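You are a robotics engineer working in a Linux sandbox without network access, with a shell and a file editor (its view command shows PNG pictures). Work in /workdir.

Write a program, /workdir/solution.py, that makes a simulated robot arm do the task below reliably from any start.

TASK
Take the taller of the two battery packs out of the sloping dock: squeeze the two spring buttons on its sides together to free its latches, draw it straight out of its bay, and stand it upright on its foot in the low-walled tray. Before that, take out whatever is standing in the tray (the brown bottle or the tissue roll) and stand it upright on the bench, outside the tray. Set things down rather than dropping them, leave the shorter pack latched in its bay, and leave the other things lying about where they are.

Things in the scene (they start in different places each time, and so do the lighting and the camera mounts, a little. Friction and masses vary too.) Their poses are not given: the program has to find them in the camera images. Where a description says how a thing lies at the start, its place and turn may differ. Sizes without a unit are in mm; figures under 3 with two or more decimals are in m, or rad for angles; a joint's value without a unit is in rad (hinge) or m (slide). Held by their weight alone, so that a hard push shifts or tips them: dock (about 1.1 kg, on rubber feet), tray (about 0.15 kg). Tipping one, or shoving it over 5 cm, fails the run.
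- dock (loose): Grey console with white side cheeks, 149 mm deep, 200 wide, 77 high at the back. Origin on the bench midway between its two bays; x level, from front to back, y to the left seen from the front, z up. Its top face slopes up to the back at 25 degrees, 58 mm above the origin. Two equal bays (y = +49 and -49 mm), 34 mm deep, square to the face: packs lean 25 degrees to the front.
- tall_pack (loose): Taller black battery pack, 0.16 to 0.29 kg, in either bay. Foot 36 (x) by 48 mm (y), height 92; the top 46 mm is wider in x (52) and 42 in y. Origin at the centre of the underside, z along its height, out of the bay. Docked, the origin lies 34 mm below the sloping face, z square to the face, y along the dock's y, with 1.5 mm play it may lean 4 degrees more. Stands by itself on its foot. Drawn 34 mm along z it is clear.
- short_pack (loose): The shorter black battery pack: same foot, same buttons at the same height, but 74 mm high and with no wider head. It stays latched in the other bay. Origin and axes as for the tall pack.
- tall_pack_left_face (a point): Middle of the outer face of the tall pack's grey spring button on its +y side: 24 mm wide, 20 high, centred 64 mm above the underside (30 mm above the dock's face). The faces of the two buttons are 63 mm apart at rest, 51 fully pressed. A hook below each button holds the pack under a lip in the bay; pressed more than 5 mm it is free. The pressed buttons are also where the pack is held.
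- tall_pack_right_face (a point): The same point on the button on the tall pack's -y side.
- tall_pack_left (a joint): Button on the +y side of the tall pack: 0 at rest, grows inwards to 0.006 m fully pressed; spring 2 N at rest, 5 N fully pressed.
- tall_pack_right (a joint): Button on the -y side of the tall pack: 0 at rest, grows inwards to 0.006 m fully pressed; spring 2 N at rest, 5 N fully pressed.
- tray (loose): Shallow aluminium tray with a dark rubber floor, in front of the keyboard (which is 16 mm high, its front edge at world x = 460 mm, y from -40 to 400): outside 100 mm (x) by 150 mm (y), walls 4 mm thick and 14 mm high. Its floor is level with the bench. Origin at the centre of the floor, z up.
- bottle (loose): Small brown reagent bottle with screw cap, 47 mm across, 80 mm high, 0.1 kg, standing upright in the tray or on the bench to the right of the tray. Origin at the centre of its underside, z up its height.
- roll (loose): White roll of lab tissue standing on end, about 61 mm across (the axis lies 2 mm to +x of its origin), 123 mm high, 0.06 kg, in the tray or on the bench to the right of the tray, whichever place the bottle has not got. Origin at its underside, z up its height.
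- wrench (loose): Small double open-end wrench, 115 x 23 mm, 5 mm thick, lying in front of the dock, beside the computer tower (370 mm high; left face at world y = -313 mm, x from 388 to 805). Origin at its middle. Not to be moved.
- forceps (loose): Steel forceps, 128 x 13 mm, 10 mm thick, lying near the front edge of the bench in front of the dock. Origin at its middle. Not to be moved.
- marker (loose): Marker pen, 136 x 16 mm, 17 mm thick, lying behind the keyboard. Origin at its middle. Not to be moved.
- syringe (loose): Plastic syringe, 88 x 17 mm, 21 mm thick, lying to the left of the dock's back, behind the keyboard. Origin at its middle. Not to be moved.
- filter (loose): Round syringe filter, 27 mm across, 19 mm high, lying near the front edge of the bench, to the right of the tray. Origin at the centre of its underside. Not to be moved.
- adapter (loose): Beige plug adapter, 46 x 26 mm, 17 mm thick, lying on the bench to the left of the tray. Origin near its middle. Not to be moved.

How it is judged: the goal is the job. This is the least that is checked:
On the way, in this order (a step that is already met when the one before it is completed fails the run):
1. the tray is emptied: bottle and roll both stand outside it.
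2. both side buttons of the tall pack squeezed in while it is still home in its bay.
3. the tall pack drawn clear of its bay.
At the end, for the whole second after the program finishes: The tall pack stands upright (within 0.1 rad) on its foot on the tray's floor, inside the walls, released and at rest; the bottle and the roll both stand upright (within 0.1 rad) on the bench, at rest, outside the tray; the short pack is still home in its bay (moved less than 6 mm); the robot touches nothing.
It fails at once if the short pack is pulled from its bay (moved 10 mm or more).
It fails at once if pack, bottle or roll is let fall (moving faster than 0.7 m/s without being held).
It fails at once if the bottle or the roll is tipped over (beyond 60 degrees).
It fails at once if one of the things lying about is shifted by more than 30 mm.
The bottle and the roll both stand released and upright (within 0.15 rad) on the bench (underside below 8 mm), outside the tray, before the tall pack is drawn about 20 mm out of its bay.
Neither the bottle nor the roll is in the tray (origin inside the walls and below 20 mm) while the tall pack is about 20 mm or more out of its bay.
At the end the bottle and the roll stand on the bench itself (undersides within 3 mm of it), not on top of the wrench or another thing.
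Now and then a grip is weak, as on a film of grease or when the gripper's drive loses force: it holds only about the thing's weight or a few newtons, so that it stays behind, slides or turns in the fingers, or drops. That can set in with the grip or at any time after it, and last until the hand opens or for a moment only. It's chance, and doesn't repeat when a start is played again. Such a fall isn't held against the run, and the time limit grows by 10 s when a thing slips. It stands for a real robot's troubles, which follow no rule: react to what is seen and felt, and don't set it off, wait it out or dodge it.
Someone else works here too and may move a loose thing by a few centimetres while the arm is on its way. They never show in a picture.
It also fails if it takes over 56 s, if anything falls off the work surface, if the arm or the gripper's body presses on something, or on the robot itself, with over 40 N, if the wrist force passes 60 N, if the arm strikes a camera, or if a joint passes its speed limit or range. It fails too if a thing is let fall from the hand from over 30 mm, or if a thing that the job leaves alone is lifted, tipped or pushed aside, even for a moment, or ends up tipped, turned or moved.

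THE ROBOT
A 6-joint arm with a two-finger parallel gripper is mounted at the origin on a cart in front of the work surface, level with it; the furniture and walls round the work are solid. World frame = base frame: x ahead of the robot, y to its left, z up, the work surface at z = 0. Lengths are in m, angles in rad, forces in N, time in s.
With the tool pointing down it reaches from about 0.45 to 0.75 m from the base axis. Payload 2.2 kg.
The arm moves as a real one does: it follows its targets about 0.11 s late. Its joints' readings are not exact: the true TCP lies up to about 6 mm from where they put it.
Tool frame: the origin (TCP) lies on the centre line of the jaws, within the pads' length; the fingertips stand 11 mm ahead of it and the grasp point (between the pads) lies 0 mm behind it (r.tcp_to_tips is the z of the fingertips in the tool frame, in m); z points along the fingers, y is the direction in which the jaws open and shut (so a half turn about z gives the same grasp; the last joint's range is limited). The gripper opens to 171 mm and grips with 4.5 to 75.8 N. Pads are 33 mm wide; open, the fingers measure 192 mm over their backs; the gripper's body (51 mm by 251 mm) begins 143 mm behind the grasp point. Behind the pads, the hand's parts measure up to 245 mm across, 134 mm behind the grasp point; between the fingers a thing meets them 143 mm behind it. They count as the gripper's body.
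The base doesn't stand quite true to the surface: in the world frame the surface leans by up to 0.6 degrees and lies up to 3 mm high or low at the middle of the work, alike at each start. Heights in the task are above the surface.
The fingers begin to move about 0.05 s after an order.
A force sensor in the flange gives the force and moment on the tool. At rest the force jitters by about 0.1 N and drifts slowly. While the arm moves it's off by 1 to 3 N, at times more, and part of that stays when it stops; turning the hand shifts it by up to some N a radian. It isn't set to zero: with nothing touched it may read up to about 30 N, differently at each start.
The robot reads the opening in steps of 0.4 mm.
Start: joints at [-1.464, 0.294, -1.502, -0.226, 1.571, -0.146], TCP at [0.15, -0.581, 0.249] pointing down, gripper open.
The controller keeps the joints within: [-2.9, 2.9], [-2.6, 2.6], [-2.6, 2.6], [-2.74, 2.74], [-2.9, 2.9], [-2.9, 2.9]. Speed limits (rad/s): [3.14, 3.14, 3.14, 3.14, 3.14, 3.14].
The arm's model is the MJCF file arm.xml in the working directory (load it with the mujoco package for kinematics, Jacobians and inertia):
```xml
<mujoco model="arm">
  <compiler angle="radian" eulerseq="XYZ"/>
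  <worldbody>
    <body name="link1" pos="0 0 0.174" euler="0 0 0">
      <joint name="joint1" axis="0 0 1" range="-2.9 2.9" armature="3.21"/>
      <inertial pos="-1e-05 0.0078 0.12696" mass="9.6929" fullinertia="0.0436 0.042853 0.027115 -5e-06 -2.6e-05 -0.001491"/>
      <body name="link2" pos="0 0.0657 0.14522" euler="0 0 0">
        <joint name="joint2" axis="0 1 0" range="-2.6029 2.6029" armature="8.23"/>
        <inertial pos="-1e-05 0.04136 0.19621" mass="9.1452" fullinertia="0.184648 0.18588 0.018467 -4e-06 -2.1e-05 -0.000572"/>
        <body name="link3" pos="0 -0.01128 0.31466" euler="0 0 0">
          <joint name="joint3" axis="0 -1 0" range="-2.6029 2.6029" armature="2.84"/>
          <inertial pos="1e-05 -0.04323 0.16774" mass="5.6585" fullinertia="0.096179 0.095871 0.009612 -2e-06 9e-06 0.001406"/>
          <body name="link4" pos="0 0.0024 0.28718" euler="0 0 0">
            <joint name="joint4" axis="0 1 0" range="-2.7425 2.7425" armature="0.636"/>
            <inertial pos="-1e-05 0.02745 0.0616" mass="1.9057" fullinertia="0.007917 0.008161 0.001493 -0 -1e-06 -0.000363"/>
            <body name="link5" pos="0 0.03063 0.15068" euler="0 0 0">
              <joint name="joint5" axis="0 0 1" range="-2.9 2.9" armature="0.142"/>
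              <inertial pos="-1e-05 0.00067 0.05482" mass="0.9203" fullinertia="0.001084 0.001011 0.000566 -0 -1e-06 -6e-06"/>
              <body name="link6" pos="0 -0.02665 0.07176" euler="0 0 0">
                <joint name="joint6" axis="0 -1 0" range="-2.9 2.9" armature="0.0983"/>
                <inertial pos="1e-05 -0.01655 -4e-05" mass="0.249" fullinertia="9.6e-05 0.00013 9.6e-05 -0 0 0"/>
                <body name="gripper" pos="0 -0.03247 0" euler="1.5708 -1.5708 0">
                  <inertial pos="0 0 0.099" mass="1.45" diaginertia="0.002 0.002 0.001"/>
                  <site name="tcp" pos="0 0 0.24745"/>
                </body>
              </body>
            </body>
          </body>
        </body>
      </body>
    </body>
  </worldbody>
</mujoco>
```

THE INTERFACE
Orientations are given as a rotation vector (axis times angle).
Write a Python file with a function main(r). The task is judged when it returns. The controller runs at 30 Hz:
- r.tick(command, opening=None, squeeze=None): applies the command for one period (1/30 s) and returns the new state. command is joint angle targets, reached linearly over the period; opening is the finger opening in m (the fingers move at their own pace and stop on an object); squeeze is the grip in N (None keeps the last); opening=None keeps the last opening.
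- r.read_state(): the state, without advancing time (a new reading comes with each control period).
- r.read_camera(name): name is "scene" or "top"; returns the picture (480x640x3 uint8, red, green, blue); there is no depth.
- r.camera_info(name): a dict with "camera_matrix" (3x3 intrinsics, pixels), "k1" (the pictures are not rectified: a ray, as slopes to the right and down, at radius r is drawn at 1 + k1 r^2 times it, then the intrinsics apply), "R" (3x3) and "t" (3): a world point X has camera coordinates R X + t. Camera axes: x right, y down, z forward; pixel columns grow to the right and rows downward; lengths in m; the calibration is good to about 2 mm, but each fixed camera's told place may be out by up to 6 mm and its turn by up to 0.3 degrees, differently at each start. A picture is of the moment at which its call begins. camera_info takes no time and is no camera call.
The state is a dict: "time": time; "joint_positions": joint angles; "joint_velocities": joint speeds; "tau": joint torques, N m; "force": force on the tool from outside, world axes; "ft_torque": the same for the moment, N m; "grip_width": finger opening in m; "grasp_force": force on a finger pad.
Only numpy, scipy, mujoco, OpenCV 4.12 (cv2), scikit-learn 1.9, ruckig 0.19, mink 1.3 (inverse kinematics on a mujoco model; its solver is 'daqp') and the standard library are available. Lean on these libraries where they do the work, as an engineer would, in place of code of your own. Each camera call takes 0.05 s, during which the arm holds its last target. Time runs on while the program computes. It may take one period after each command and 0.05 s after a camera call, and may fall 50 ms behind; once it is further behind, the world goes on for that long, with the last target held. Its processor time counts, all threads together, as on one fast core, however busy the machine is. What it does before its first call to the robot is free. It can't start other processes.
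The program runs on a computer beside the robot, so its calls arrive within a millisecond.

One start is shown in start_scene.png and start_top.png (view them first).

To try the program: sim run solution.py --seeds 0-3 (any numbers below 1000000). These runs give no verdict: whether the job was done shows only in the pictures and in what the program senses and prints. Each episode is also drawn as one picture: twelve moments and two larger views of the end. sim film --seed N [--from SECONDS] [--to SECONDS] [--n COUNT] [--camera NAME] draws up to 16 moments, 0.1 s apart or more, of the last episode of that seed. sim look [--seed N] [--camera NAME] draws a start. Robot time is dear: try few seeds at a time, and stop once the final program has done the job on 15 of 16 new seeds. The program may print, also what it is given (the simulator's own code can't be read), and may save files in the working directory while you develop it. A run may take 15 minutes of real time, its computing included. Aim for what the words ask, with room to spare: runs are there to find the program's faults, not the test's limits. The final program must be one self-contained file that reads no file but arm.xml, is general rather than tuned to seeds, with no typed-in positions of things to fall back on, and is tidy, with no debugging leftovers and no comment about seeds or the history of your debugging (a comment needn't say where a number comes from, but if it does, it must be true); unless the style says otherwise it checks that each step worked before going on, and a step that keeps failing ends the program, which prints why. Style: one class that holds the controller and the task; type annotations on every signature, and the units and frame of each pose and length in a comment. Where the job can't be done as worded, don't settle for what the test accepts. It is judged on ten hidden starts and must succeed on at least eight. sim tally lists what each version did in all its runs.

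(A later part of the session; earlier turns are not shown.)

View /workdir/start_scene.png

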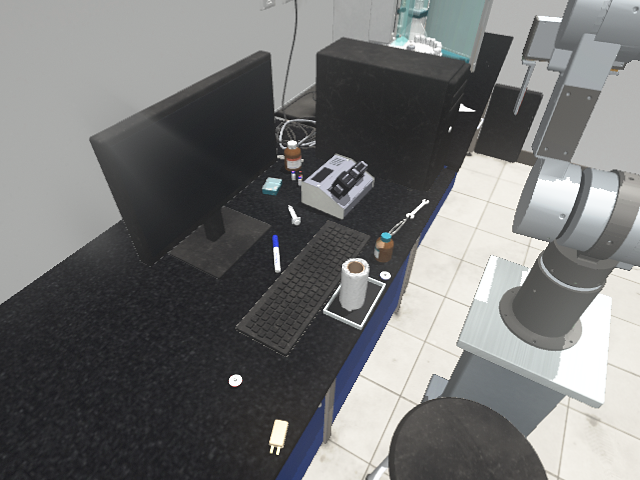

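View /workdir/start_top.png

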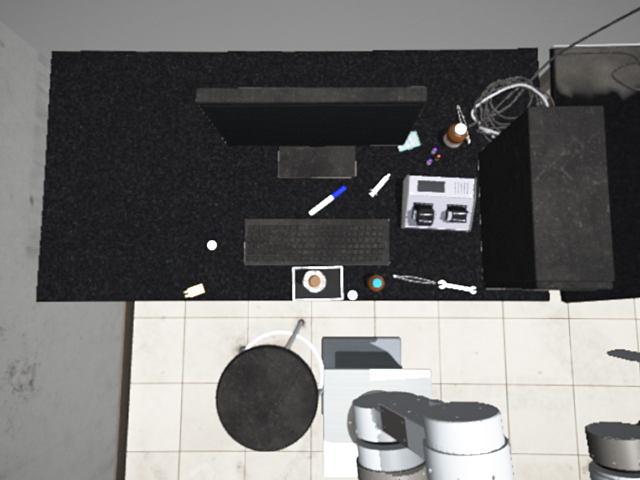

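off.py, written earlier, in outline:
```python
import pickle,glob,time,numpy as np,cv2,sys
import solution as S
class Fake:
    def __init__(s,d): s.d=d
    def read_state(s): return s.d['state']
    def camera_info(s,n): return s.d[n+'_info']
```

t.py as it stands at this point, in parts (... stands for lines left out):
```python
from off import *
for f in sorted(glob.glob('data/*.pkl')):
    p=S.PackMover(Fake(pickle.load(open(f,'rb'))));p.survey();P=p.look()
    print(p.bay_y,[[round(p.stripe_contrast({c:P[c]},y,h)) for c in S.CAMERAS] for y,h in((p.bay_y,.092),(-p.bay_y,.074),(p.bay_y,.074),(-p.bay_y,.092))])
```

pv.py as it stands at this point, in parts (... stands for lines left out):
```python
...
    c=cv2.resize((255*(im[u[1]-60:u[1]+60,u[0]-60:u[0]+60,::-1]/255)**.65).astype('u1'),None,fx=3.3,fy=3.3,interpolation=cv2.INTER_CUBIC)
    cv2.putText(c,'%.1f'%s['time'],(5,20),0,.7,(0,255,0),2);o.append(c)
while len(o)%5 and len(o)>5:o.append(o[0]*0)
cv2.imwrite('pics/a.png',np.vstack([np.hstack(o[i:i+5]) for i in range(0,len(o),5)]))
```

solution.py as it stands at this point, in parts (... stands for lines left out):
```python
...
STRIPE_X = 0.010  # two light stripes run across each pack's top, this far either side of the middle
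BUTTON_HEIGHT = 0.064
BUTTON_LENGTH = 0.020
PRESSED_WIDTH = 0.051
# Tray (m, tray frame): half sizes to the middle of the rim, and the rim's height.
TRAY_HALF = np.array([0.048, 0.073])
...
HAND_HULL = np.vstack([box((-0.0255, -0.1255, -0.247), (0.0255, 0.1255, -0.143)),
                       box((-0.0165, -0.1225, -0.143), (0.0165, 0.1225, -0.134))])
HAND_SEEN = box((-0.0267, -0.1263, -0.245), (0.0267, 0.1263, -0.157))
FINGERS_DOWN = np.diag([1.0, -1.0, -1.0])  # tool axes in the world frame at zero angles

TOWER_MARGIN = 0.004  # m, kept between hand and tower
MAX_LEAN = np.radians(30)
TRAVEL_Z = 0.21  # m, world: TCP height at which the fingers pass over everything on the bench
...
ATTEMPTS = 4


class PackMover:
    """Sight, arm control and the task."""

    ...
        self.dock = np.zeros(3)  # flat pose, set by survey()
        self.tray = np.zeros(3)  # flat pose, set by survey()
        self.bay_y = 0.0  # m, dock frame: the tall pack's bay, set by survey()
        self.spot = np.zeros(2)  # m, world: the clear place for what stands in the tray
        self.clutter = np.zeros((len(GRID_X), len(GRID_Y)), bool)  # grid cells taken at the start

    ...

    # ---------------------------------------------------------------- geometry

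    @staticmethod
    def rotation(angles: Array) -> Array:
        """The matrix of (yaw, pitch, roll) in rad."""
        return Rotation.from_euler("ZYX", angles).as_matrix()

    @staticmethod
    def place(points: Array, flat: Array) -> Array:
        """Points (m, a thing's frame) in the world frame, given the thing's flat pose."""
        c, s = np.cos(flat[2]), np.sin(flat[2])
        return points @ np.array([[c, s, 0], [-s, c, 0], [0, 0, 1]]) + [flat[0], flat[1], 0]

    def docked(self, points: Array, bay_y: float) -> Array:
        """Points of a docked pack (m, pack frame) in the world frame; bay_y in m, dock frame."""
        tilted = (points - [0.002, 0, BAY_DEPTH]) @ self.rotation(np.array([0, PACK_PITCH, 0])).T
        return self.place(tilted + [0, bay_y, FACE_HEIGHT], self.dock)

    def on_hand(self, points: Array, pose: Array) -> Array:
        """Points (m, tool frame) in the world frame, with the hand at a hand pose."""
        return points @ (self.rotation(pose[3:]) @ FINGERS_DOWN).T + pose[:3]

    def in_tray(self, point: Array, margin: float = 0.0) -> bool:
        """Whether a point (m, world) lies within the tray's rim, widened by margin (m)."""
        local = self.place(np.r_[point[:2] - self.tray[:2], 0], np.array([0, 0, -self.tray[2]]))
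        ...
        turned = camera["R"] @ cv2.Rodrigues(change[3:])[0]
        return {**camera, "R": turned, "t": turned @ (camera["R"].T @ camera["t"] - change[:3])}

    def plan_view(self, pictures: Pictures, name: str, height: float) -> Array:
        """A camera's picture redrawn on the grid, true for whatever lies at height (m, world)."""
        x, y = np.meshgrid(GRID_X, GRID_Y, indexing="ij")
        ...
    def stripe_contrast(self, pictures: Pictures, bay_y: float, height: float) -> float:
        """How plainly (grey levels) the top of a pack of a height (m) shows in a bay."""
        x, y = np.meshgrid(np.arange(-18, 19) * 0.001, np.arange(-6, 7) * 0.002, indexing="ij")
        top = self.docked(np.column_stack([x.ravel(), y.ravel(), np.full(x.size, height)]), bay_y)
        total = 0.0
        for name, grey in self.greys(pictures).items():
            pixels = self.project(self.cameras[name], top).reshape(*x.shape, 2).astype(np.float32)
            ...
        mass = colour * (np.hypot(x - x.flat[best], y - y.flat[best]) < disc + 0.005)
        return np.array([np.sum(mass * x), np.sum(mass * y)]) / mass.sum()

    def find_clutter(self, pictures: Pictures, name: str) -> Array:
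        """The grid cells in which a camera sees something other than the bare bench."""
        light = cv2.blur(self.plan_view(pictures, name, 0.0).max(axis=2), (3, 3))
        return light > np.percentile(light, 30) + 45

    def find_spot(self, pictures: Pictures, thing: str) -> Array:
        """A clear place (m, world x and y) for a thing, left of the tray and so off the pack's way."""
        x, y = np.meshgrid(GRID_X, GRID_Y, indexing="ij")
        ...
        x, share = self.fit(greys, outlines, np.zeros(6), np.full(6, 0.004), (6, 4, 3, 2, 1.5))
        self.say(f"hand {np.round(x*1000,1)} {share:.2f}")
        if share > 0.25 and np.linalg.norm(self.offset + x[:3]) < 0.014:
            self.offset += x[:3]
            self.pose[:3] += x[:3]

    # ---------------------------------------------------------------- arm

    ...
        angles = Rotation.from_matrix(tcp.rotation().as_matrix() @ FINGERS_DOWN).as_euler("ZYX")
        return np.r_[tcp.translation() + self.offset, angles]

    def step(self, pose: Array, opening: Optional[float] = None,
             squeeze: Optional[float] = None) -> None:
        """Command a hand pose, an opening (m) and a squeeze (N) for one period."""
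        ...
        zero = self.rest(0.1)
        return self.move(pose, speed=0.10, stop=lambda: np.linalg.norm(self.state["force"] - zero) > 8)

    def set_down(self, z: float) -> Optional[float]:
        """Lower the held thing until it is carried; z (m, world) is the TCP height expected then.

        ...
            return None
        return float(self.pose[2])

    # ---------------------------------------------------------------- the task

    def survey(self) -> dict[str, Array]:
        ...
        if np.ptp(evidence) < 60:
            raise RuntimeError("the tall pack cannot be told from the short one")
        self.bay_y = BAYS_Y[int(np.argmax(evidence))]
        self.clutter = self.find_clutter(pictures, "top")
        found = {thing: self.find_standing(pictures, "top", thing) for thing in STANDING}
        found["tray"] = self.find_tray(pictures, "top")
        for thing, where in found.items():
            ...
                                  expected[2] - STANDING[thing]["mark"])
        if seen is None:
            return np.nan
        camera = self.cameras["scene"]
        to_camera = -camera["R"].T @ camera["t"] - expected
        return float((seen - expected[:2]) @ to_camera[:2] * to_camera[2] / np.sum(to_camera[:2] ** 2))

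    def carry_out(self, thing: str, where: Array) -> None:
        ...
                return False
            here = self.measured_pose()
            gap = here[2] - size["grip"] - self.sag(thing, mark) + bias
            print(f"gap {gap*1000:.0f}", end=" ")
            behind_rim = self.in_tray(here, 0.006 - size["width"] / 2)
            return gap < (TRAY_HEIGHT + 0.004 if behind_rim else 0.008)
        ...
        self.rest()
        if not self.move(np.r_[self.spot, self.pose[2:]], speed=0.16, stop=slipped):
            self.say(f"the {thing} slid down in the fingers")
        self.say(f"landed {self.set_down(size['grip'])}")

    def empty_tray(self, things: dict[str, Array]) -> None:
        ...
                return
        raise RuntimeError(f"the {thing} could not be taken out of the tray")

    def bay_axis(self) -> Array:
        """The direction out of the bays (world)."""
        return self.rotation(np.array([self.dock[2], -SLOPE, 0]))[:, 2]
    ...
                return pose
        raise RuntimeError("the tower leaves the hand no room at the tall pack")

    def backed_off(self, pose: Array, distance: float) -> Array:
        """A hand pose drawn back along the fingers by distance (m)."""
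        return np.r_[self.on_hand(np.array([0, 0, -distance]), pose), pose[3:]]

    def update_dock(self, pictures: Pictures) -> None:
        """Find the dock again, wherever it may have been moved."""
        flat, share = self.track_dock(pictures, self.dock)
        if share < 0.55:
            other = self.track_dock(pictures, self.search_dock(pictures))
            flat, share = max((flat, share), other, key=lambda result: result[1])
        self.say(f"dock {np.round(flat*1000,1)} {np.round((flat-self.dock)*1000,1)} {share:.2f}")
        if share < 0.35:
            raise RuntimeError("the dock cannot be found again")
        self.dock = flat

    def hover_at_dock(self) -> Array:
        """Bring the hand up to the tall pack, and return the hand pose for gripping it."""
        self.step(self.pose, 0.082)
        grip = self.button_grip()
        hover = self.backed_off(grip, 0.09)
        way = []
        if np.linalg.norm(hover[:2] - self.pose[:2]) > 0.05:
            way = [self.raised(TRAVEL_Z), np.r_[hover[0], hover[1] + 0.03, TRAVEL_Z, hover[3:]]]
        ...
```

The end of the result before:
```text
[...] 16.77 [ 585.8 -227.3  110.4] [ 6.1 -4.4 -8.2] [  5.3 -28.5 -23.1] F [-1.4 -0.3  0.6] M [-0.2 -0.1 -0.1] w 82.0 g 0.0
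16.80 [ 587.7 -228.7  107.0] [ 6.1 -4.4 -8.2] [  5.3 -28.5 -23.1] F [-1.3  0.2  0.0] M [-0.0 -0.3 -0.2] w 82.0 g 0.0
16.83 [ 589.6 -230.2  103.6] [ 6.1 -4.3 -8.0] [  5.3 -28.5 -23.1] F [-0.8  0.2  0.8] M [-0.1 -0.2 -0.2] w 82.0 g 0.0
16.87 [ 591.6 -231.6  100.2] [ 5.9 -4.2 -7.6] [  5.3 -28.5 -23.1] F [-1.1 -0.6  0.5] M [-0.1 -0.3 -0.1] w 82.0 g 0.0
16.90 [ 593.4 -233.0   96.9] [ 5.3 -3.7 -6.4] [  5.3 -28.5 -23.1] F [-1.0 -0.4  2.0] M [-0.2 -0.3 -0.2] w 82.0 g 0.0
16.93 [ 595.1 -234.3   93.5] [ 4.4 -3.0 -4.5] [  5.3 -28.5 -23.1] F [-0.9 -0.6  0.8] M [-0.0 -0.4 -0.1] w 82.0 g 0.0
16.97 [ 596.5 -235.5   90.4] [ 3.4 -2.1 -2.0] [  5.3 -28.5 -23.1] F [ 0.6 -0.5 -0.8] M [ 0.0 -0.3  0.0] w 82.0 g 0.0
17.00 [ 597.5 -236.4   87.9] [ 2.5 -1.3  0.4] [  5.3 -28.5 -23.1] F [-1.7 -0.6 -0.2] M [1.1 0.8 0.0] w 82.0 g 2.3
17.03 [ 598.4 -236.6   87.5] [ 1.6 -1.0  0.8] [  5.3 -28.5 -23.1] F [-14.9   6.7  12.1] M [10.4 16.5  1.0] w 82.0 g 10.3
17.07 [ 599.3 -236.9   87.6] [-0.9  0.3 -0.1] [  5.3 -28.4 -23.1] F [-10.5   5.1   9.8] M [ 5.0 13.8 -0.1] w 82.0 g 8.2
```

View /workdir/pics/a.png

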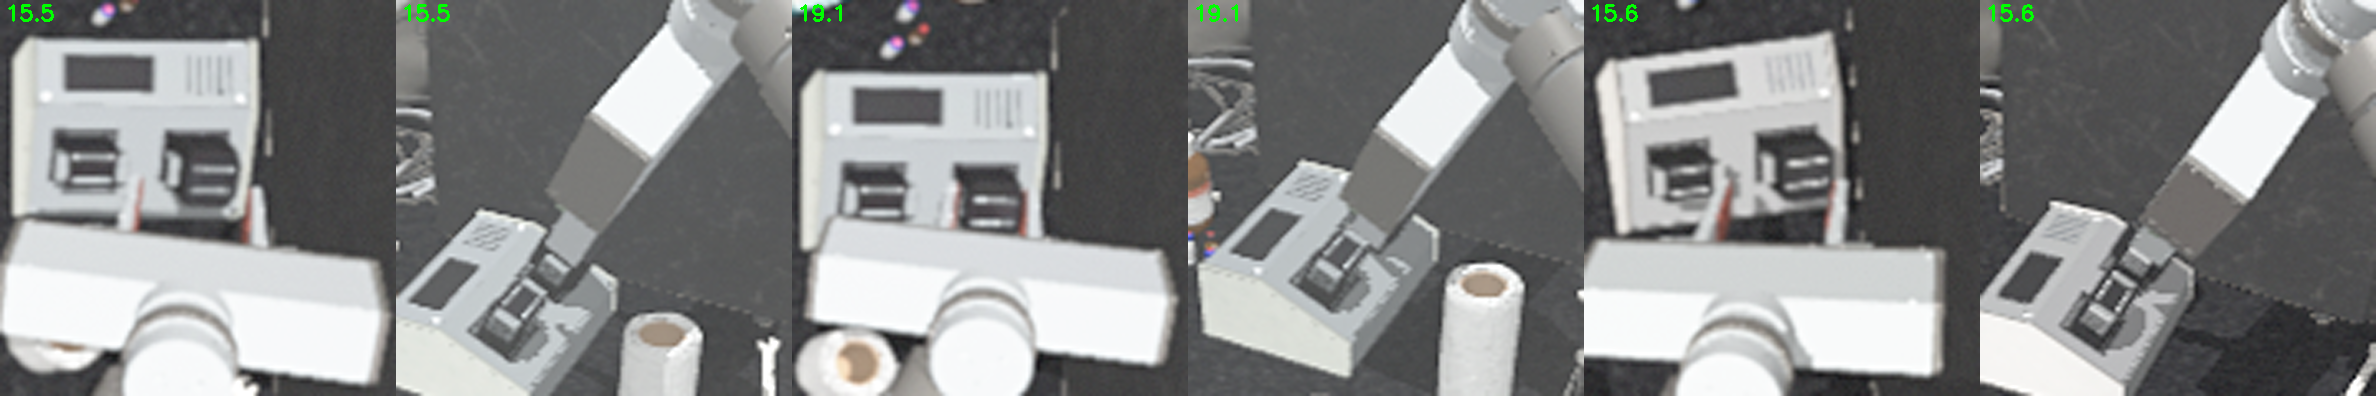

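```bash
cd /workdir; cat > exp.py <<'E'

def comply(self, zero, vel, n, free, opening=None, squeeze=None):
    for k in range(n):
        f=self.state["force"]-zero
        f=f-np.clip(f,-.7,.7)
        v=vel+np.clip(free@f*0.001,-.008,.008)
        self.step(self.pose+np.r_[v*PERIOD,0,0,0], opening(k) if opening else None, squeeze)
def run(self):
    self.survey()
    self.move(*self.pass_tower(), np.array([.5,-.03,.25,0,0,0]))
    self.hover_at_dock()
    axis=self.bay_axis()
    for deg in (14,17,20,22,24):
        lean=np.radians(deg)
        pose=np.r_[self.docked(np.array([0,0.0045,BUTTON_HEIGHT]),self.bay_y),self.dock[2],PACK_PITCH,-lean]
        pose=self.backed_off(pose,0.011-0.004)
        self.step(self.pose,0.080)
        self.move(self.backed_off(pose,.04))
        if not self.move(pose,speed=.05): pass
        zero=self.rest()
        comply(self,zero,np.zeros(3),20,np.zeros((3,3)),lambda k:max(.072-.001*k,0),10.)
        f1=self.state['force']-zero;w1=self.state['grip_width']
        comply(self,zero,np.zeros(3),15,np.eye(3),lambda k:0.,45.)
        f2=self.state['force']-zero;w2=self.state['grip_width'];p0=self.pose.copy();F=[]
        for k in range(20):
            comply(self,zero,axis*.015,1,np.eye(3)-np.outer(axis,axis));F.append((zero-self.state['force'])@axis)
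            if F[-1]>9:break
        self.say(f"{deg} w {w1*1e3:.1f} {w2*1e3:.1f} {self.state['grip_width']*1e3:.1f} f {f1.round(1)} {f2.round(1)} shift {((p0-pose)[:3]*1e3).round(1)} pull {np.round(F[::2],1)}")
        self.look()
        self.move(p0,speed=.03);self.rest(.1);self.jaws(.08)
        self.move(self.backed_off(self.pose,.04))
    self.move(self.backed_off(self.pose,.05));self.rest();self.update_dock(self.look())
PackMover.run=run
E
cat solution.py exp.py wrap.py > dev.py; sim run dev.py --seeds 6
```

```text
seed 6: ran (33.17 s, 0.4 s of it while the program computed)
  peaks (forces smoothed over 0.04 s; joint_speed as a share of its limit): {'wrist_N': 10.7, 'joint_speed': 0.7}
  printed:
      5.8 s  dock [ 624.4 -175.   113.1] [-0.  -0.   0.4] 0.82
      5.8 s  hand [-1.9 -0.7 -1.8  2.6 -3.3 -2.4] 0.56
      9.7 s  14 w 55.9 54.8 54.8 f [-1.1 -5.2  3.4] [-0.9 -4.7  1.7] shift [-0.4 -2.1  0.6] pull [-1.5  1.1  2.6  3.8  2.8  3.1  3.   2.7  1.9  2. ]
     14.7 s  17 w 57.5 56.3 56.3 f [-0.7 -5.2  1.3] [-2.5 -4.1  1.7] shift [-0.5 -2.   0.6] pull [-2.   1.4  2.8  3.1  2.3  2.1  1.8  1.5  1.1  1.2]
     19.7 s  20 w 59.7 58.6 58.2 f [-0.7 -3.8  2.1] [-2.5 -3.8  1.6] shift [-0.5 -1.9  0.7] pull [-2.3  0.3  3.6  2.9  2.4  2.   2.2  2.6  2.6  2.2]
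     24.5 s  22 w 60.9 59.7 59.7 f [-2.2 -1.6  3. ] [-0.7 -3.2  1.4] shift [-0.4 -1.   0.4] pull [-1.9  1.3  3.   2.2  5.   6.6  7.4  9.4]
     29.3 s  24 w 60.9 60.5 59.0 f [-0.9 -1.4  1.6] [-0.6 -1.2  0.7] shift [-0.2 -0.2  0.3] pull [-1.2 -0.7 -1.1 -1.1 -0.5 -0.5 -0.1  1.2  3.5  5.2]
     31.8 s  dock [ 619.1 -170.5   94.2] [ -5.2   4.5 -18.9] 0.82
    log 52696
seed 6 drawn, picture: /workdir/pics/film_18_6.png
1 run
```

```bash
cd /workdir; python - <<'E'
s=open('exp.py').read()
s=s.replace('''    for deg in (14,17,20,22,24):
''','''    Rp=self.rotation(np.array([self.dock[2],PACK_PITCH,0]));c=self.docked(np.array([0,0,BUTTON_HEIGHT]),self.bay_y)
    loc=lambda:((self.measured_pose()[:3]-c)@Rp*1e3).round(1)
    base=np.r_[c,self.dock[2],PACK_PITCH,0]
    self.step(self.pose,0.01);self.move(self.backed_off(base,.052));self.jaws(.01);z=self.rest()
    self.move(self.backed_off(base,.028),speed=.01,stop=lambda:(self.state['force']-z)@Rp[:,2]>2.5);self.say(f"top touch (39 expected) {loc()}")
    self.move(self.backed_off(base,.05));self.jaws(.075);self.move(base,speed=.08);self.jaws(.066);z=self.rest()
    for sgn in (1,-1):
        L=[]
        def st():
            f=-sgn*(self.state['force']-z)@Rp[:,1];L.append((loc()[1],round(f,1)));return f>8
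        self.move(base+np.r_[sgn*.018*Rp[:,1],0,0,0],speed=.01,stop=st);print(np.array(L[-36::3]).T);self.move(base);self.rest(.1)
    self.jaws(.08);self.move(self.backed_off(base,.04))
    for deg,past in ((14,.0),(17,.0),(17,-.003),(19,-.002)):
''').replace("0.0045","0.001").replace("0.011-0.004","0.011-past")
open('exp.py','w').write(s)
E
cat solution.py exp.py wrap.py > dev.py; sim run dev.py --seeds 6
```

```text
seed 6: ran (38.41 s, 0.41 s of it while the program computed)
  peaks (forces smoothed over 0.04 s; joint_speed as a share of its limit): {'wrist_N': 8.76, 'joint_speed': 0.7}
  printed:
      5.8 s  dock [ 624.4 -175.   112.7] [-0.  -0.   0.1] 0.82
      5.8 s  hand [-2.2 -0.3 -1.1  3.  -3.  -2.7] 0.59
      7.9 s  top touch (39 expected) [ 0.2 -0.3 44.7]
    [[ 4.8  5.8  6.8  7.7  8.8  9.8 10.  11.  11.9 12.8 13.8 14.8]
     [ 2.9  3.4  4.5  5.   5.3  5.7  7.8  7.8  7.5  7.2  7.5  7.4]]
    [[ -4.4  -5.3  -6.2  -7.1  -8.   -9.   -9.9 -10.9 -11.8 -12.8 -13.8 -14.8]
     [  4.8   5.1   5.    4.7   4.8   5.    5.4   5.7   5.8   5.9   6.1   6. ]]
     19.7 s  14 w 55.6 54.1 53.7 f [-0.4 -6.2  4.5] [-0.8 -5.3  2.5] shift [-0.2 -2.4  1. ] pull [-2.4  0.3  2.3  3.2  2.3  1.9  2.1  1.6  1.8  1.8]
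     24.7 s  17 w 56.7 55.6 55.6 f [-1.9 -6.6  3.2] [ 0.2 -5.7  0.7] shift [-0.5 -2.6  0.6] pull [-1.2  0.2  2.9  3.7  2.8  2.4  2.2  2.1  2.1  1.8]
     29.6 s  17 w 56.3 55.2 55.2 f [-3.  -4.4  4.2] [-0.8 -4.5  1. ] shift [-0.5 -2.   0.6] pull [-1.6 -0.1  3.3  3.5  2.8  5.9  4.9  3.4  3.4  3.6]
     34.5 s  19 w 58.6 57.1 57.1 f [-2.  -3.1  2.8] [-0.  -5.   1.3] shift [-0.5 -1.8  0.7] pull [-1.   0.5  2.9  2.8  4.7  3.7  3.5  3.1  3.3  3.2]
     37.1 s  dock [ 625.1 -173.1  103.2] [ 0.8  1.9 -9.5] 0.82
    log 52696
seed 6 drawn, picture: /workdir/pics/film_19_6.png
1 run
```

```bash
cd /workdir; cat > exp.py <<'E'

def run(self):
    self.survey()
    self.move(*self.pass_tower(), np.array([.5,-.03,.25,0,0,0]))
    grip=self.hover_at_dock(); self.say(f"offset {self.offset*1e3}")
    def probe(dirn,dist,thr=2.5):
        z=self.rest(.3);h=[]
        def st():
            h.append(-(self.state['force']-z)@dirn);return len(h)>8 and min(h[-2:])>thr
        r=self.move(self.pose+np.r_[dirn*dist,0,0,0],speed=.008,stop=st);print(r,np.round(h[-6:],1));return self.measured_pose()
    p=self.backed_off(grip,.075);p[1]+=TOWER_FACE_Y+.007-self.on_hand(HAND_HULL,p)[:,1].min();self.move(p)
    q=probe(np.array([0,-1.,0]),.016);self.say(f"tower at {self.on_hand(HAND_HULL,q)[:,1].min()*1e3:.1f}")
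    self.move(p+[0,.04,.01,0,0,0])
    Rp=self.rotation(np.array([self.dock[2],PACK_PITCH,0]));h=TALL_HEIGHT if self.bay_y>0 else SHORT_HEIGHT
    c=self.docked(np.array([0,0,h+.011]),.049);base=np.r_[c,self.dock[2],PACK_PITCH,0]
    self.step(self.pose,0.01);self.move(self.backed_off(base,.07),self.backed_off(base,.014))
    q=probe(-Rp[:,2],.022);self.say(f"top touch {((q[:3]-c)@Rp*1e3).round(1)}")
    self.move(self.backed_off(base,.08),np.array([.53,.03,.18,0,0,0]),np.array([.53,.03,.04,0,0,0]))
    q=probe(np.array([0,0,-1.]),.022);self.say(f"keyboard (27) {q[2]*1e3:.1f}")
    self.move(self.raised(.05));self.jaws(.08);self.rest();o=self.offset.copy();self.find_hand(self.look());self.offset=o;self.pose=self.measured_pose()
PackMover.run=run
E
cat solution.py exp.py wrap.py > dev.py; sim run dev.py --seeds 0,2,3
```

```text
seed 0: ran (17.79 s, 0.39 s of it while the program computed)
  peaks (forces smoothed over 0.04 s; joint_speed as a share of its limit): {'wrist_N': 19.94, 'joint_speed': 0.8}
  printed:
      5.7 s  dock [ 637.3 -183.2  -13.5] [-0.   0.1 -1.1] 0.90
      5.7 s  hand [-1.1  0.8 -2.2 -3.1 -2.2  0.8] 0.55
      6.0 s  offset [-1.05186339  0.82831933 -2.16816246]
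    False [-0.1  0.1  0.2  0.3  2.6  3.2]
      7.8 s  tower at -312.1
    False [ 0.6  0.8  0.2  0.5  5.5 11.1]
     11.1 s  top touch [ 0.5 -0.3  4. ]
    False [-0.5 -0.4 -0.4 -0.6  5.7  9.4]
     14.9 s  keyboard (27) 28.5
     16.5 s  hand [-1.6 -0.7  1.6  0.1  9.2 -3.9] 0.61
    log 54610
seed 2: ran (17.73 s, 0.4 s of it while the program computed)
  peaks (forces smoothed over 0.04 s; joint_speed as a share of its limit): {'wrist_N': 22.05, 'joint_speed': 0.8}; upsets: ['roll was moved 19 mm at 12.7 s']
  printed:
      5.8 s  dock [ 614.3 -189.5   92.8] [-0.1  0.  -0.5] 0.92
      5.8 s  hand [-3.  -0.9  0.4 -4.5 -5.4  6.5] 0.53
      6.0 s  offset [-2.98819291 -0.9125078   0.36026153]
    False [-0.3 -0.   0.5  1.1  2.6  4.1]
      8.2 s  tower at -315.3
    False [ 0.3  0.2  0.4  1.8  6.4 10.5]
     11.3 s  top touch [ 0.5 -0.4  6.8]
    False [ 0.4  0.5  0.1  0.5  7.2 13.6]
     14.8 s  keyboard (27) 31.0
     16.4 s  hand [ 0.3 -2.6 -5.3 -6.   6.2 -3.1] 0.61
    log 52532
seed 3: ran (18.73 s, 0.43 s of it while the program computed)
  peaks (forces smoothed over 0.04 s; joint_speed as a share of its limit): {'wrist_N': 18.95, 'joint_speed': 0.79}; upsets: ['roll was moved 25 mm at 13.1 s']
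  printed:
      5.7 s  dock [ 572.8 -177.6 -141.7] [-0.1  0.  -1.2] 0.95
      5.7 s  hand [-1.3 -0.6 -4.9 -2.1  2.6  2.3] 0.51
      6.1 s  offset [-1.30943182 -0.55733392 -4.88132683]
    False [-0.3 -0.   0.4  2.1  3.6  5.2]
      8.1 s  tower at -314.3
    False [-0.4 -0.4 -0.5 -0.8  2.9  8. ]
     11.6 s  top touch [ 0.3 -0.1  1.1]
    False [-0.4 -0.1  0.4  0.4  4.5  8.4]
     15.8 s  keyboard (27) 25.8
     17.4 s  hand [-0.4 -1.4  1.6 -2.   5.  -1. ] 0.57
    log 52387
seed 0 drawn, picture: /workdir/pics/film_22_0.png
seed 2 drawn, picture: /workdir/pics/film_22_2.png
seed 3 drawn, picture: /workdir/pics/film_22_3.png
3 run
```

```bash
cd /workdir; python - <<'E'
s=open('solution.py').read()

# ---- constants
a=s.index("TOWER_MARGIN = ");b=s.index("class PackMover")
s=s[:a]+'''# The hand is wider than the room between the right bay and the tower, so there it leans to the
# left. Past MAX_LEAN a pad rests on the pack's head before its button is fully pressed.
TOWER_MARGIN = 0.003  # m
MAX_LEAN = np.radians(15.5)
EASY_LEAN = np.radians(13.5)  # what a swivel of the dock aims for
MAX_SWIVEL = np.radians(18)
DRAW = 0.060  # m along the bay: clears it even if the pack has slid to the fingertips
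TRAVEL_Z = 0.205  # m, world: TCP height at which fingers and pack pass over all on the bench
CARRY_GAP = 0.028  # m, from the bench to the underside of a thing carried low
CARRY_YAW = -0.55  # rad, world: the scene camera sees the bottle or the roll between the fingers
PACK_OPENING = 0.079  # m
ATTEMPTS = 4


'''+s[b:]
s=s.replace("PRESSED_WIDTH = 0.051","PRESSED_WIDTH = 0.051  # between the buttons' faces")

# ---- docked() for any dock pose
s=s.replace('''    def docked(self, points: Array, bay_y: float) -> Array:
        """Points of a docked pack (m, pack frame) in the world frame; bay_y in m, dock frame."""
''','''    def docked(self, points: Array, dock: Array, bay_y: float) -> Array:
        """Points (m, pack frame) in the world frame, for the pack at bay_y (m) of a flat pose."""
''').replace("FACE_HEIGHT], self.dock)","FACE_HEIGHT], dock)")
s=s.replace('''        top = self.docked(np.column_stack([x.ravel(), y.ravel(), np.full(x.size, height)]), bay_y)
''','''        top = np.column_stack([x.ravel(), y.ravel(), np.full(x.size, height)])
        top = self.docked(top, self.dock, bay_y)
''')
s=s.replace('''    def in_tray(self''','''    def backed_off(self, pose: Array, distance: float) -> Array:
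        """A hand pose drawn back along the fingers by distance (m)."""
        return np.r_[self.on_hand(np.array([0, 0, -distance]), pose), pose[3:]]

    def tower_gap(self, pose: Array) -> float:
        """How far (m) the hand stays left of the tower's face at a hand pose."""
        return float(self.on_hand(HAND_HULL, pose)[:, 1].min() - TOWER_FACE_Y)

    def bay_axis(self, dock: Array) -> Array:
        """The direction (world) out of the bays of a dock at a flat pose."""
        return self.rotation(np.array([dock[2], -SLOPE, 0]))[:, 2]

    def pivot(self, dock: Array) -> Array:
        """The short pack's origin (m, world x and y) in a dock at a flat pose."""
        return self.docked(np.zeros(3), dock, -self.bay_y)[:2]

    def swivelled(self, point: Array, centre: Array, angle: float) -> Array:
        """A point turned by angle (rad) about a centre (both m, world x and y)."""
        return self.place(np.r_[point - centre, 0], np.r_[centre, angle])[:2]

    def in_tray(self''')
s=s.replace('''    def find_clutter''','''    def find_pack(self, pictures: Pictures, name: str) -> Optional[Array]:
        """The flat pose of the tall pack standing in the tray, from the stripes on its top."""
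        def template(x: Array, y: Array) -> Array:
            off_stripe = np.abs(np.abs(x) - STRIPE_X)
            return (np.abs(y) < 0.015) * (1.0 * (off_stripe < 0.0015)
                                          - (np.abs(off_stripe - 0.008) < 0.0025))

        grey = self.plan_view(pictures, name, TALL_HEIGHT).mean(axis=2)
        far = np.hypot(GRID_X[:, None] - self.tray[0], GRID_Y - self.tray[1]) > 0.05
        grey[far] = np.median(grey[~far])
        flat, score = self.best_match(grey, template, 0.026,
                                      self.tray[2] + np.radians(np.arange(-20, 21, 10)))
        self.say(f"pack {name} {flat} {score:.0f}")
        return flat if score > 20 else None

    def find_clutter''')

a=s.index("    def set_down");b=s.index("    # ---------------------------------------------------------------- the task")
s=s[:a]+'''    def feel(self, direction: Array, clear: float, limit: float) -> bool:
        """Advance along a direction (world) until something is touched; False if nothing is.

        Contact is expected after clear (m), from where the hand creeps, and before limit (m).
        """
        def touched() -> bool:
            return (zero - self.state["force"]) @ direction > 3.5

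        zero = self.rest(0.2)
        start, way = self.pose, np.r_[direction, 0, 0, 0]
        return not (self.move(start + max(clear, 0) * way, speed=0.045, stop=touched)
                    and self.move(start + limit * way, speed=0.014, stop=touched))

    def set_down(self, z: float) -> bool:
        """Lower the held thing until it is felt to land, about TCP height z (m, world)."""
        return self.feel(np.array([0, 0, -1.0]), self.pose[2] - z - 0.006, self.pose[2] - z + 0.014)

    def give_way(self, zero: Array, free: Array, velocity: Array, opening: Optional[float] = None,
                 squeeze: Optional[float] = None) -> None:
        """One period at a velocity (m/s, world), yielding to force along the rows of free (world).

        zero is the force reading (N) with nothing touched. The hand never yields into the tower.
        """
        push = free @ (self.state["force"] - zero)
        speeds = np.clip(0.001 * (push - np.clip(push, -0.8, 0.8)), -0.008, 0.008)
        pose = self.pose + np.r_[(velocity + speeds @ free) * PERIOD, 0, 0, 0]
        pose[1] += max(0.0, 0.001 - self.tower_gap(pose))
        self.step(pose, opening, squeeze)

'''+s[b:]
s=s.replace('''self.say(f"landed {self.set_down(size['grip'])}")''','''self.set_down(size["grip"])''')

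a=s.index("    def bay_axis(self) ->")
s=s[:a]+'''    def button_grip(self, dock: Array) -> Array:
        """The hand pose at the buttons, for a dock's flat pose: the least lean that clears the tower."""
        buttons = self.docked(np.array([0, 0, BUTTON_HEIGHT]), dock, self.bay_y)
        needed = TOWER_MARGIN + max(0.0, -DRAW * self.bay_axis(dock)[1])
        for lean in np.radians(np.arange(0, 30, 0.25)):
            # How far (m) the fingertips pass the buttons' middle; the lower one must miss the foot.
            past = np.interp(lean, np.radians([0, 5, 15, 24]), [0.019, 0.013, 0.005, 0.003])
            pose = self.backed_off(np.r_[buttons, dock[2], PACK_PITCH, -lean],
                                   self.robot.tcp_to_tips - past)
            if self.tower_gap(pose) >= needed:
                return pose
        raise RuntimeError("the tower leaves the hand no room at the tall pack")

    def update_dock(self, pictures: Pictures) -> float:
        """Find the dock again; return how far (m) the tall pack's bay is from where it was."""
        flat, share = self.track_dock(pictures, self.dock)
        if share < 0.6:
            other = self.track_dock(pictures, self.search_dock(pictures))
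            flat, share = max((flat, share), other, key=lambda result: result[1])
        self.say(f"dock {np.round(flat*1000,1)} {np.round((flat-self.dock)*1000,1)} {share:.2f}")
        if share < 0.35:
            raise RuntimeError("the dock cannot be found again")
        old, new = (self.docked(np.zeros(3), dock, self.bay_y) for dock in (self.dock, flat))
        self.dock = flat
        return float(np.linalg.norm(new - old))

    def hover_at_dock(self, distance: float) -> Pictures:
        """Hold the hand at distance (m) before the buttons; return the pictures that confirm it."""
        for _ in range(ATTEMPTS):
            self.move(self.backed_off(self.button_grip(self.dock), distance))
            self.rest(0.2)
            pictures = self.look()
            if self.update_dock(pictures) < 0.006:
                return pictures
            self.say("the dock has been moved")
        raise RuntimeError("the dock keeps moving")

    def reach_dock(self) -> None:
        """Go to the tall pack, and take the hand's height from a touch on its top."""
        self.step(self.pose, 0.0, 10.0)
        hover = self.backed_off(self.button_grip(self.dock), 0.10)
        self.move(self.raised(TRAVEL_Z), np.r_[hover[0], hover[1] + 0.03, TRAVEL_Z, hover[3:]], hover)
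        self.find_hand(self.hover_at_dock(0.10))
        for _ in range(ATTEMPTS):
            angles = self.button_grip(self.dock)[3:]
            axis = self.rotation(np.r_[angles[:2], 0])[:, 2]
            top = self.docked(np.array([0, 0, TALL_HEIGHT]), self.dock, self.bay_y)
            # Leaning, the shut fingers touch with the outer edge of the lower tip.
            edge = np.array([0, -FINGER_THICKNESS, self.robot.tcp_to_tips])  # m, tool frame
            touch = np.r_[top - self.on_hand(edge, np.r_[0, 0, 0, angles]), angles]
            touch[:3] += 0.012 * np.cross(axis, self.rotation(angles)[:, 0])
            self.move(touch + np.r_[0.013 * axis, 0, 0, 0], speed=0.15)
            touched = self.feel(-axis, 0.0, 0.023)
            error = (self.pose[:3] - touch[:3]) @ axis
            self.say(f"touch {touched} {error*1000:.1f}")
            self.move(self.backed_off(self.pose, 0.012))
            if touched and self.update_dock(self.look()) < 0.006:
                self.shift_hand(np.array([0, 0, -error / axis[2]]))
                return
            self.hover_at_dock(0.10)
        raise RuntimeError("the tall pack's top is not where it was seen")

    def grip_buttons(self) -> Optional[Array]:
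        """Close on both buttons alike; return the untouched force reading (N, world), or None."""
        self.jaws(PACK_OPENING)
        self.hover_at_dock(0.055)
        grip = self.button_grip(self.dock)
        self.say(f"lean {np.degrees(-grip[5]):.1f}")
        self.move(self.backed_off(grip, 0.055))
        if not self.slide_in(grip):
            self.say("the fingers met something on the way to the buttons")
            return None
        zero = self.rest(0.2)
        jaw_axis = self.rotation(grip[3:])[:, 1]
        for opening in np.arange(0.070, 0.050, -0.0012):
            self.give_way(zero, jaw_axis[None], np.zeros(3), opening, 12.0)
        for _ in range(12):
            self.give_way(zero, np.eye(3), np.zeros(3), 0.0, 45.0)
        self.say(f"w {self.state['grip_width']*1e3:.1f} f {(self.state['force']-zero).round(1)} shift {((self.pose-grip)[:3]*1e3).round(1)}")
        return zero

    def let_go_at_dock(self) -> None:
        self.jaws(PACK_OPENING)
        self.move(self.backed_off(self.pose, 0.055), speed=0.15)

    def plan_swivel(self) -> float:
        """The least turn (rad) of the dock about the short pack that lets the hand lean easily.

        It is cut short where the dock would come near the tower or anything on the bench.
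        """
        best = 0.0
        for angle in -np.arange(0.02, MAX_SWIVEL, 0.02):
            dock = np.r_[self.swivelled(self.dock[:2], self.pivot(self.dock), angle),
                         self.dock[2] + angle]
            corners = self.place(DOCK, dock)
            if corners[:, 1].min() < TOWER_FACE_Y + 0.006 or np.any(
                    self.clutter & self.cells_under(corners, 0.005)
                    & ~self.cells_under(self.place(DOCK, self.dock), 0.005)):
                break
            best = angle
            if -self.button_grip(dock)[5] <= EASY_LEAN:
                break
        return best

    def swivel_dock(self, angle: float) -> None:
        """By the docked tall pack, turn the dock through angle (rad) about the short pack."""
        zero = self.grip_buttons()
        centre, goal = self.pivot(self.dock), self.dock[2] + angle
        for _ in range(8 if zero is not None else 0):
            turn = max(goal - self.dock[2], -0.06)
            if turn > -0.012:
                break
            pivot = self.pivot(self.dock)
            pose = self.pose + [0, 0, 0, turn, 0, 0]
            pose[:2] = self.swivelled(pose[:2], pivot, turn) + centre - pivot
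            pose[1] += max(0.0, 0.002 - self.tower_gap(pose))
            if not self.move(pose, speed=0.03,
                             stop=lambda: np.linalg.norm(self.state["force"] - zero) > 25):
                break
            self.rest(0.15)
            self.update_dock(self.look())
            self.say(f"pivot {((self.pivot(self.dock)-centre)*1e3).round(1)} f {(self.state['force']-zero).round(1)}")
        self.let_go_at_dock()
        self.say(f"the dock was swivelled {np.degrees(self.dock[2] - goal + angle):.0f} degrees")

    def held_width(self, lean: float) -> float:
        """The opening (m) with both buttons pressed in by pads that lean (rad) against them."""
        return PRESSED_WIDTH * np.cos(lean) + BUTTON_LENGTH * np.sin(lean)

    def draw_pack(self) -> bool:
        """Squeeze the buttons and draw the pack clear; if that fails, leave it in its bay."""
        zero = self.grip_buttons()
        if zero is None:
            return False
        width, start = self.state["grip_width"], self.pose
        if not -0.002 < width - self.held_width(-start[5]) < 0.004 or self.state["grasp_force"] < 20:
            self.say("the buttons are not pressed in")
            return False
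        axis = self.bay_axis(self.dock)
        across = self.rotation(np.array([self.dock[2], -SLOPE, 0]))[:, :2].T
        drawn, strained = 0.0, 0
        F = []
        while drawn < DRAW:
            speed = np.interp(drawn, [0.004, 0.014, DRAW - 0.01, DRAW], [0.018, 0.07, 0.07, 0.03])
            self.give_way(zero, across, speed * axis)
            drawn += speed * PERIOD
            F.append((zero - self.state["force"]) @ axis)
            strained = strained + 1 if (zero - self.state["force"]) @ axis > 7.5 else 0
            slipped = abs(self.state["grip_width"] - width) > 0.0045 or self.state["grasp_force"] < 8
            if strained > 1 or slipped:
                self.say("the grip on the pack gave way" if slipped else "the pack is still latched")
                self.move(start, speed=0.04, stop=lambda: (self.state["force"] - zero) @ axis > 5)
                return False
        self.say(f"pull {np.round(F[::3],1)} w {self.state['grip_width']*1e3:.1f}")
        return True

    def take_pack(self) -> None:
        """Get the tall pack out of the dock and into the hand."""
        self.reach_dock()
        swivels = 0
        for _ in range(ATTEMPTS):
            while swivels < 2 and -self.button_grip(self.dock)[5] > MAX_LEAN:
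                swivels += 1
                angle = self.plan_swivel()
                if angle:
                    self.swivel_dock(angle)
            if self.draw_pack():
                self.say("the tall pack is out of its bay")
                return
            self.let_go_at_dock()
        raise RuntimeError("the tall pack could not be drawn out")

    def carry_pose(self, where: Array, lean: float) -> Array:
        """The hand pose that holds the pack upright and low over where (m, world x and y).

        lean (rad) is the hand's against the pack when it was gripped. The opening tells whether
        the pack has since come square to the pads, or has slid down and hangs by its head.
        """
        width = self.state["grip_width"]
        if width < 0.035:
            raise RuntimeError("the tall pack fell out of the hand")
        leans = np.linspace(0, lean, 30)
        lean = leans[self.held_width(leans) <= max(width + 0.0015, PRESSED_WIDTH)].max()
        hang = self.grip_height if width > PRESSED_WIDTH - 0.003 else TALL_HEIGHT + 0.008
        return np.r_[where, hang + CARRY_GAP, self.tray[2], 0, -lean]

    def stand_pack(self) -> None:
        """Carry the pack over the dock, then low along the keyboard, and set it down in the tray."""
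        lean = -self.pose[5]
        over_keys = np.array([KEYBOARD[:, 0].mean(), KEYBOARD[:, 1].min() + 0.10])  # m, world
        self.move(self.raised(TRAVEL_Z) + [0, 0.01, 0, 0, 0, 0],
                  np.r_[over_keys, TRAVEL_Z, self.tray[2], 0, -lean], speed=0.35)
        self.move(self.carry_pose(over_keys, lean), speed=0.25,
                  stop=lambda: self.state["grip_width"] < 0.035)
        self.update_tray(self.look(["scene"]))
        way = [self.carry_pose(np.array([over_keys[0] - 0.03, self.tray[1] - 0.02]), lean)]
        for _ in range(ATTEMPTS):
            self.move(*way, self.carry_pose(self.tray[:2], lean), speed=0.25)
            self.rest(0.1)
            self.update_tray(self.look(["scene"]))
            way = []
            if np.linalg.norm(self.tray[:2] - self.pose[:2]) < 0.010:
                break
            self.say("the tray has been moved")
        else:
            raise RuntimeError("the tray keeps moving")
        self.say(f"over tray w {self.state['grip_width']*1e3:.1f} lean {np.degrees(self.pose[5]):.1f}")
        ok = self.set_down(self.grip_height)
        self.say(f"landed {ok} {(self.pose[2]-self.grip_height)*1e3:.1f}")
        self.jaws(PACK_OPENING + 0.01)
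        self.move(self.backed_off(self.pose, 0.07), speed=0.2)
        self.move(np.r_[over_keys - [0, 0.04], TRAVEL_Z, 0, 0, 0])

    def check_result(self) -> None:
        """Confirm by sight that the pack stands in the tray, and bottle and roll outside it."""
        self.rest(0.1)
        pictures = self.look()
        self.update_tray(pictures)
        above, aside = (self.find_pack(pictures, name) for name in CAMERAS)
        # The two views agree only if the stripes are at the height of a standing pack.
        if (above is None or aside is None or np.linalg.norm(above[:2] - aside[:2]) > 0.012
                or not self.in_tray(above, -0.02)):
            raise RuntimeError("the tall pack is not seen standing in the tray")
        self.say("done: the tall pack stands in the tray")

    def run(self) -> None:
        self.empty_tray(self.survey())
        self.take_pack()
        self.stand_pack()
        self.check_result()


def main(r: Any) -> None:
    mover = PackMover(r)
    try:
        mover.run()
    except RuntimeError as error:
        mover.say(f"stopped: {error}")
'''
s=s.replace('''        axis = self.bay_axis(self.dock)
        across''','''        axis = self.bay_axis(self.dock)
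        self.grip_height = (start[:3] - self.docked(np.zeros(3), self.dock, self.bay_y)) @ axis
        across''')
s=s.replace("        self.spot = np.zeros(2)","        self.grip_height = BUTTON_HEIGHT  # m, pack frame: where the TCP holds the pack\n        self.spot = np.zeros(2)")
s=s.replace("FINGERS_DOWN = np","FINGER_THICKNESS = 0.0105\nFINGERS_DOWN = np")
s=s.replace('''            self.offset += x[:3]
            self.pose[:3] += x[:3]
''','''            self.shift_hand(x[:3])
''')
s=s.replace('''    def step(self''','''    def shift_hand(self, error: Array) -> None:
        """Take in that the hand lies further by error (m, world) than was believed."""
        self.offset = self.offset + error
        self.pose = self.pose + np.r_[error, 0, 0, 0]

    def step(self''')
s=s.replace('''    def find_spot''','''    @staticmethod
    def cells_under(corners: Array, margin: float) -> Array:
        """The grid cells within margin (m) of a convex body's corners (m, world), seen in plan."""
        cells = np.round((corners[:, 1::-1] - [GRID_Y[0], GRID_X[0]]) / CELL).astype(np.int32)
        outside = np.ones((len(GRID_X), len(GRID_Y)), np.uint8)
        cv2.fillConvexPoly(outside, cv2.convexHull(cells), 0)
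        return CELL * cv2.distanceTransform(outside, cv2.DIST_L2, 3) <= margin

    def find_spot''')
s=s.replace('''        self.clutter = self.find_clutter(pictures, "top")
''','''        # The dock is no clutter: leave out the cells that it hides from the top camera.
        eye, corners = self.eye("top"), self.place(DOCK, self.dock)
        hidden = self.cells_under(eye + (corners - eye) * eye[2] / (eye[2] - corners[:, 2:]), 0.008)
        self.clutter = self.find_clutter(pictures, "top") & ~hidden
''')
s=s.replace('''        camera = self.cameras["scene"]
        to_camera = -camera["R"].T @ camera["t"] - expected
''','''        to_camera = self.eye("scene") - expected
''')
s=s.replace('''    def plan_view''','''    def eye(self, name: str) -> Array:
        """Where a camera is (m, world)."""
        return -self.cameras[name]["R"].T @ self.cameras[name]["t"]

    def plan_view''')
s=s.replace('''            print(f"gap {gap*1000:.0f}", end=" ")''','''            print(f"{gap*1000:.0f}", end=" ")''')
open('solution.py','w').write(s)
E
cat > t.py <<'E'
from off import *
ims=[]
for f in sorted(glob.glob('data/*.pkl')):
    p=S.PackMover(Fake(pickle.load(open(f,'rb'))));p.robot.tcp_to_tips=.011;p.survey();p.bay_y=-.049
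    t=time.process_time();a=p.plan_swivel();t=time.process_time()-t;d=np.r_[p.swivelled(p.dock[:2],p.pivot(p.dock),a),p.dock[2]+a]
    print(f,np.degrees([-p.button_grip(p.dock)[5],a,-p.button_grip(d)[5]]),round(t,2))
    ims.append(np.dstack([p.clutter*255,p.cells_under(p.place(S.DOCK,d),.005)*120,p.cells_under(p.place(S.DOCK,p.dock),.005)*120]).astype('u1')[::-1,::-1])
cv2.imwrite('pics/a.png',np.vstack([np.hstack(ims[i:i+3]) for i in (0,3,6,9)]))
E
OMP_NUM_THREADS=1 python t.py
```

View /workdir/pics/a.png

```text
data/g000.pkl [15.2 -3.4 13.5] 0.02
data/g001.pkl [16.5 -5.7 13.2] 0.03
data/s52041.pkl [ 0.  -1.1  0. ] 0.0
data/s52387.pkl [11.2 -1.1 10.5] 0.0
data/s52428.pkl [ 8.  -1.1  7.3] 0.0
data/s52532.pkl [ 22.8 -13.8  13.5] 0.08
data/s52696.pkl [19.2 -6.9 13.5] 0.04
data/s53224.pkl [ 21.2 -10.3  13.2] 0.06
data/s53445.pkl [ 23.  -12.6  13. ] 0.08
data/s53834.pkl [16.2 -3.4 13.5] 0.02
data/s54482.pkl [ 7.5 -1.1  6.5] 0.0
data/s54764.pkl [17.2 -6.9 13.2] 0.04
```

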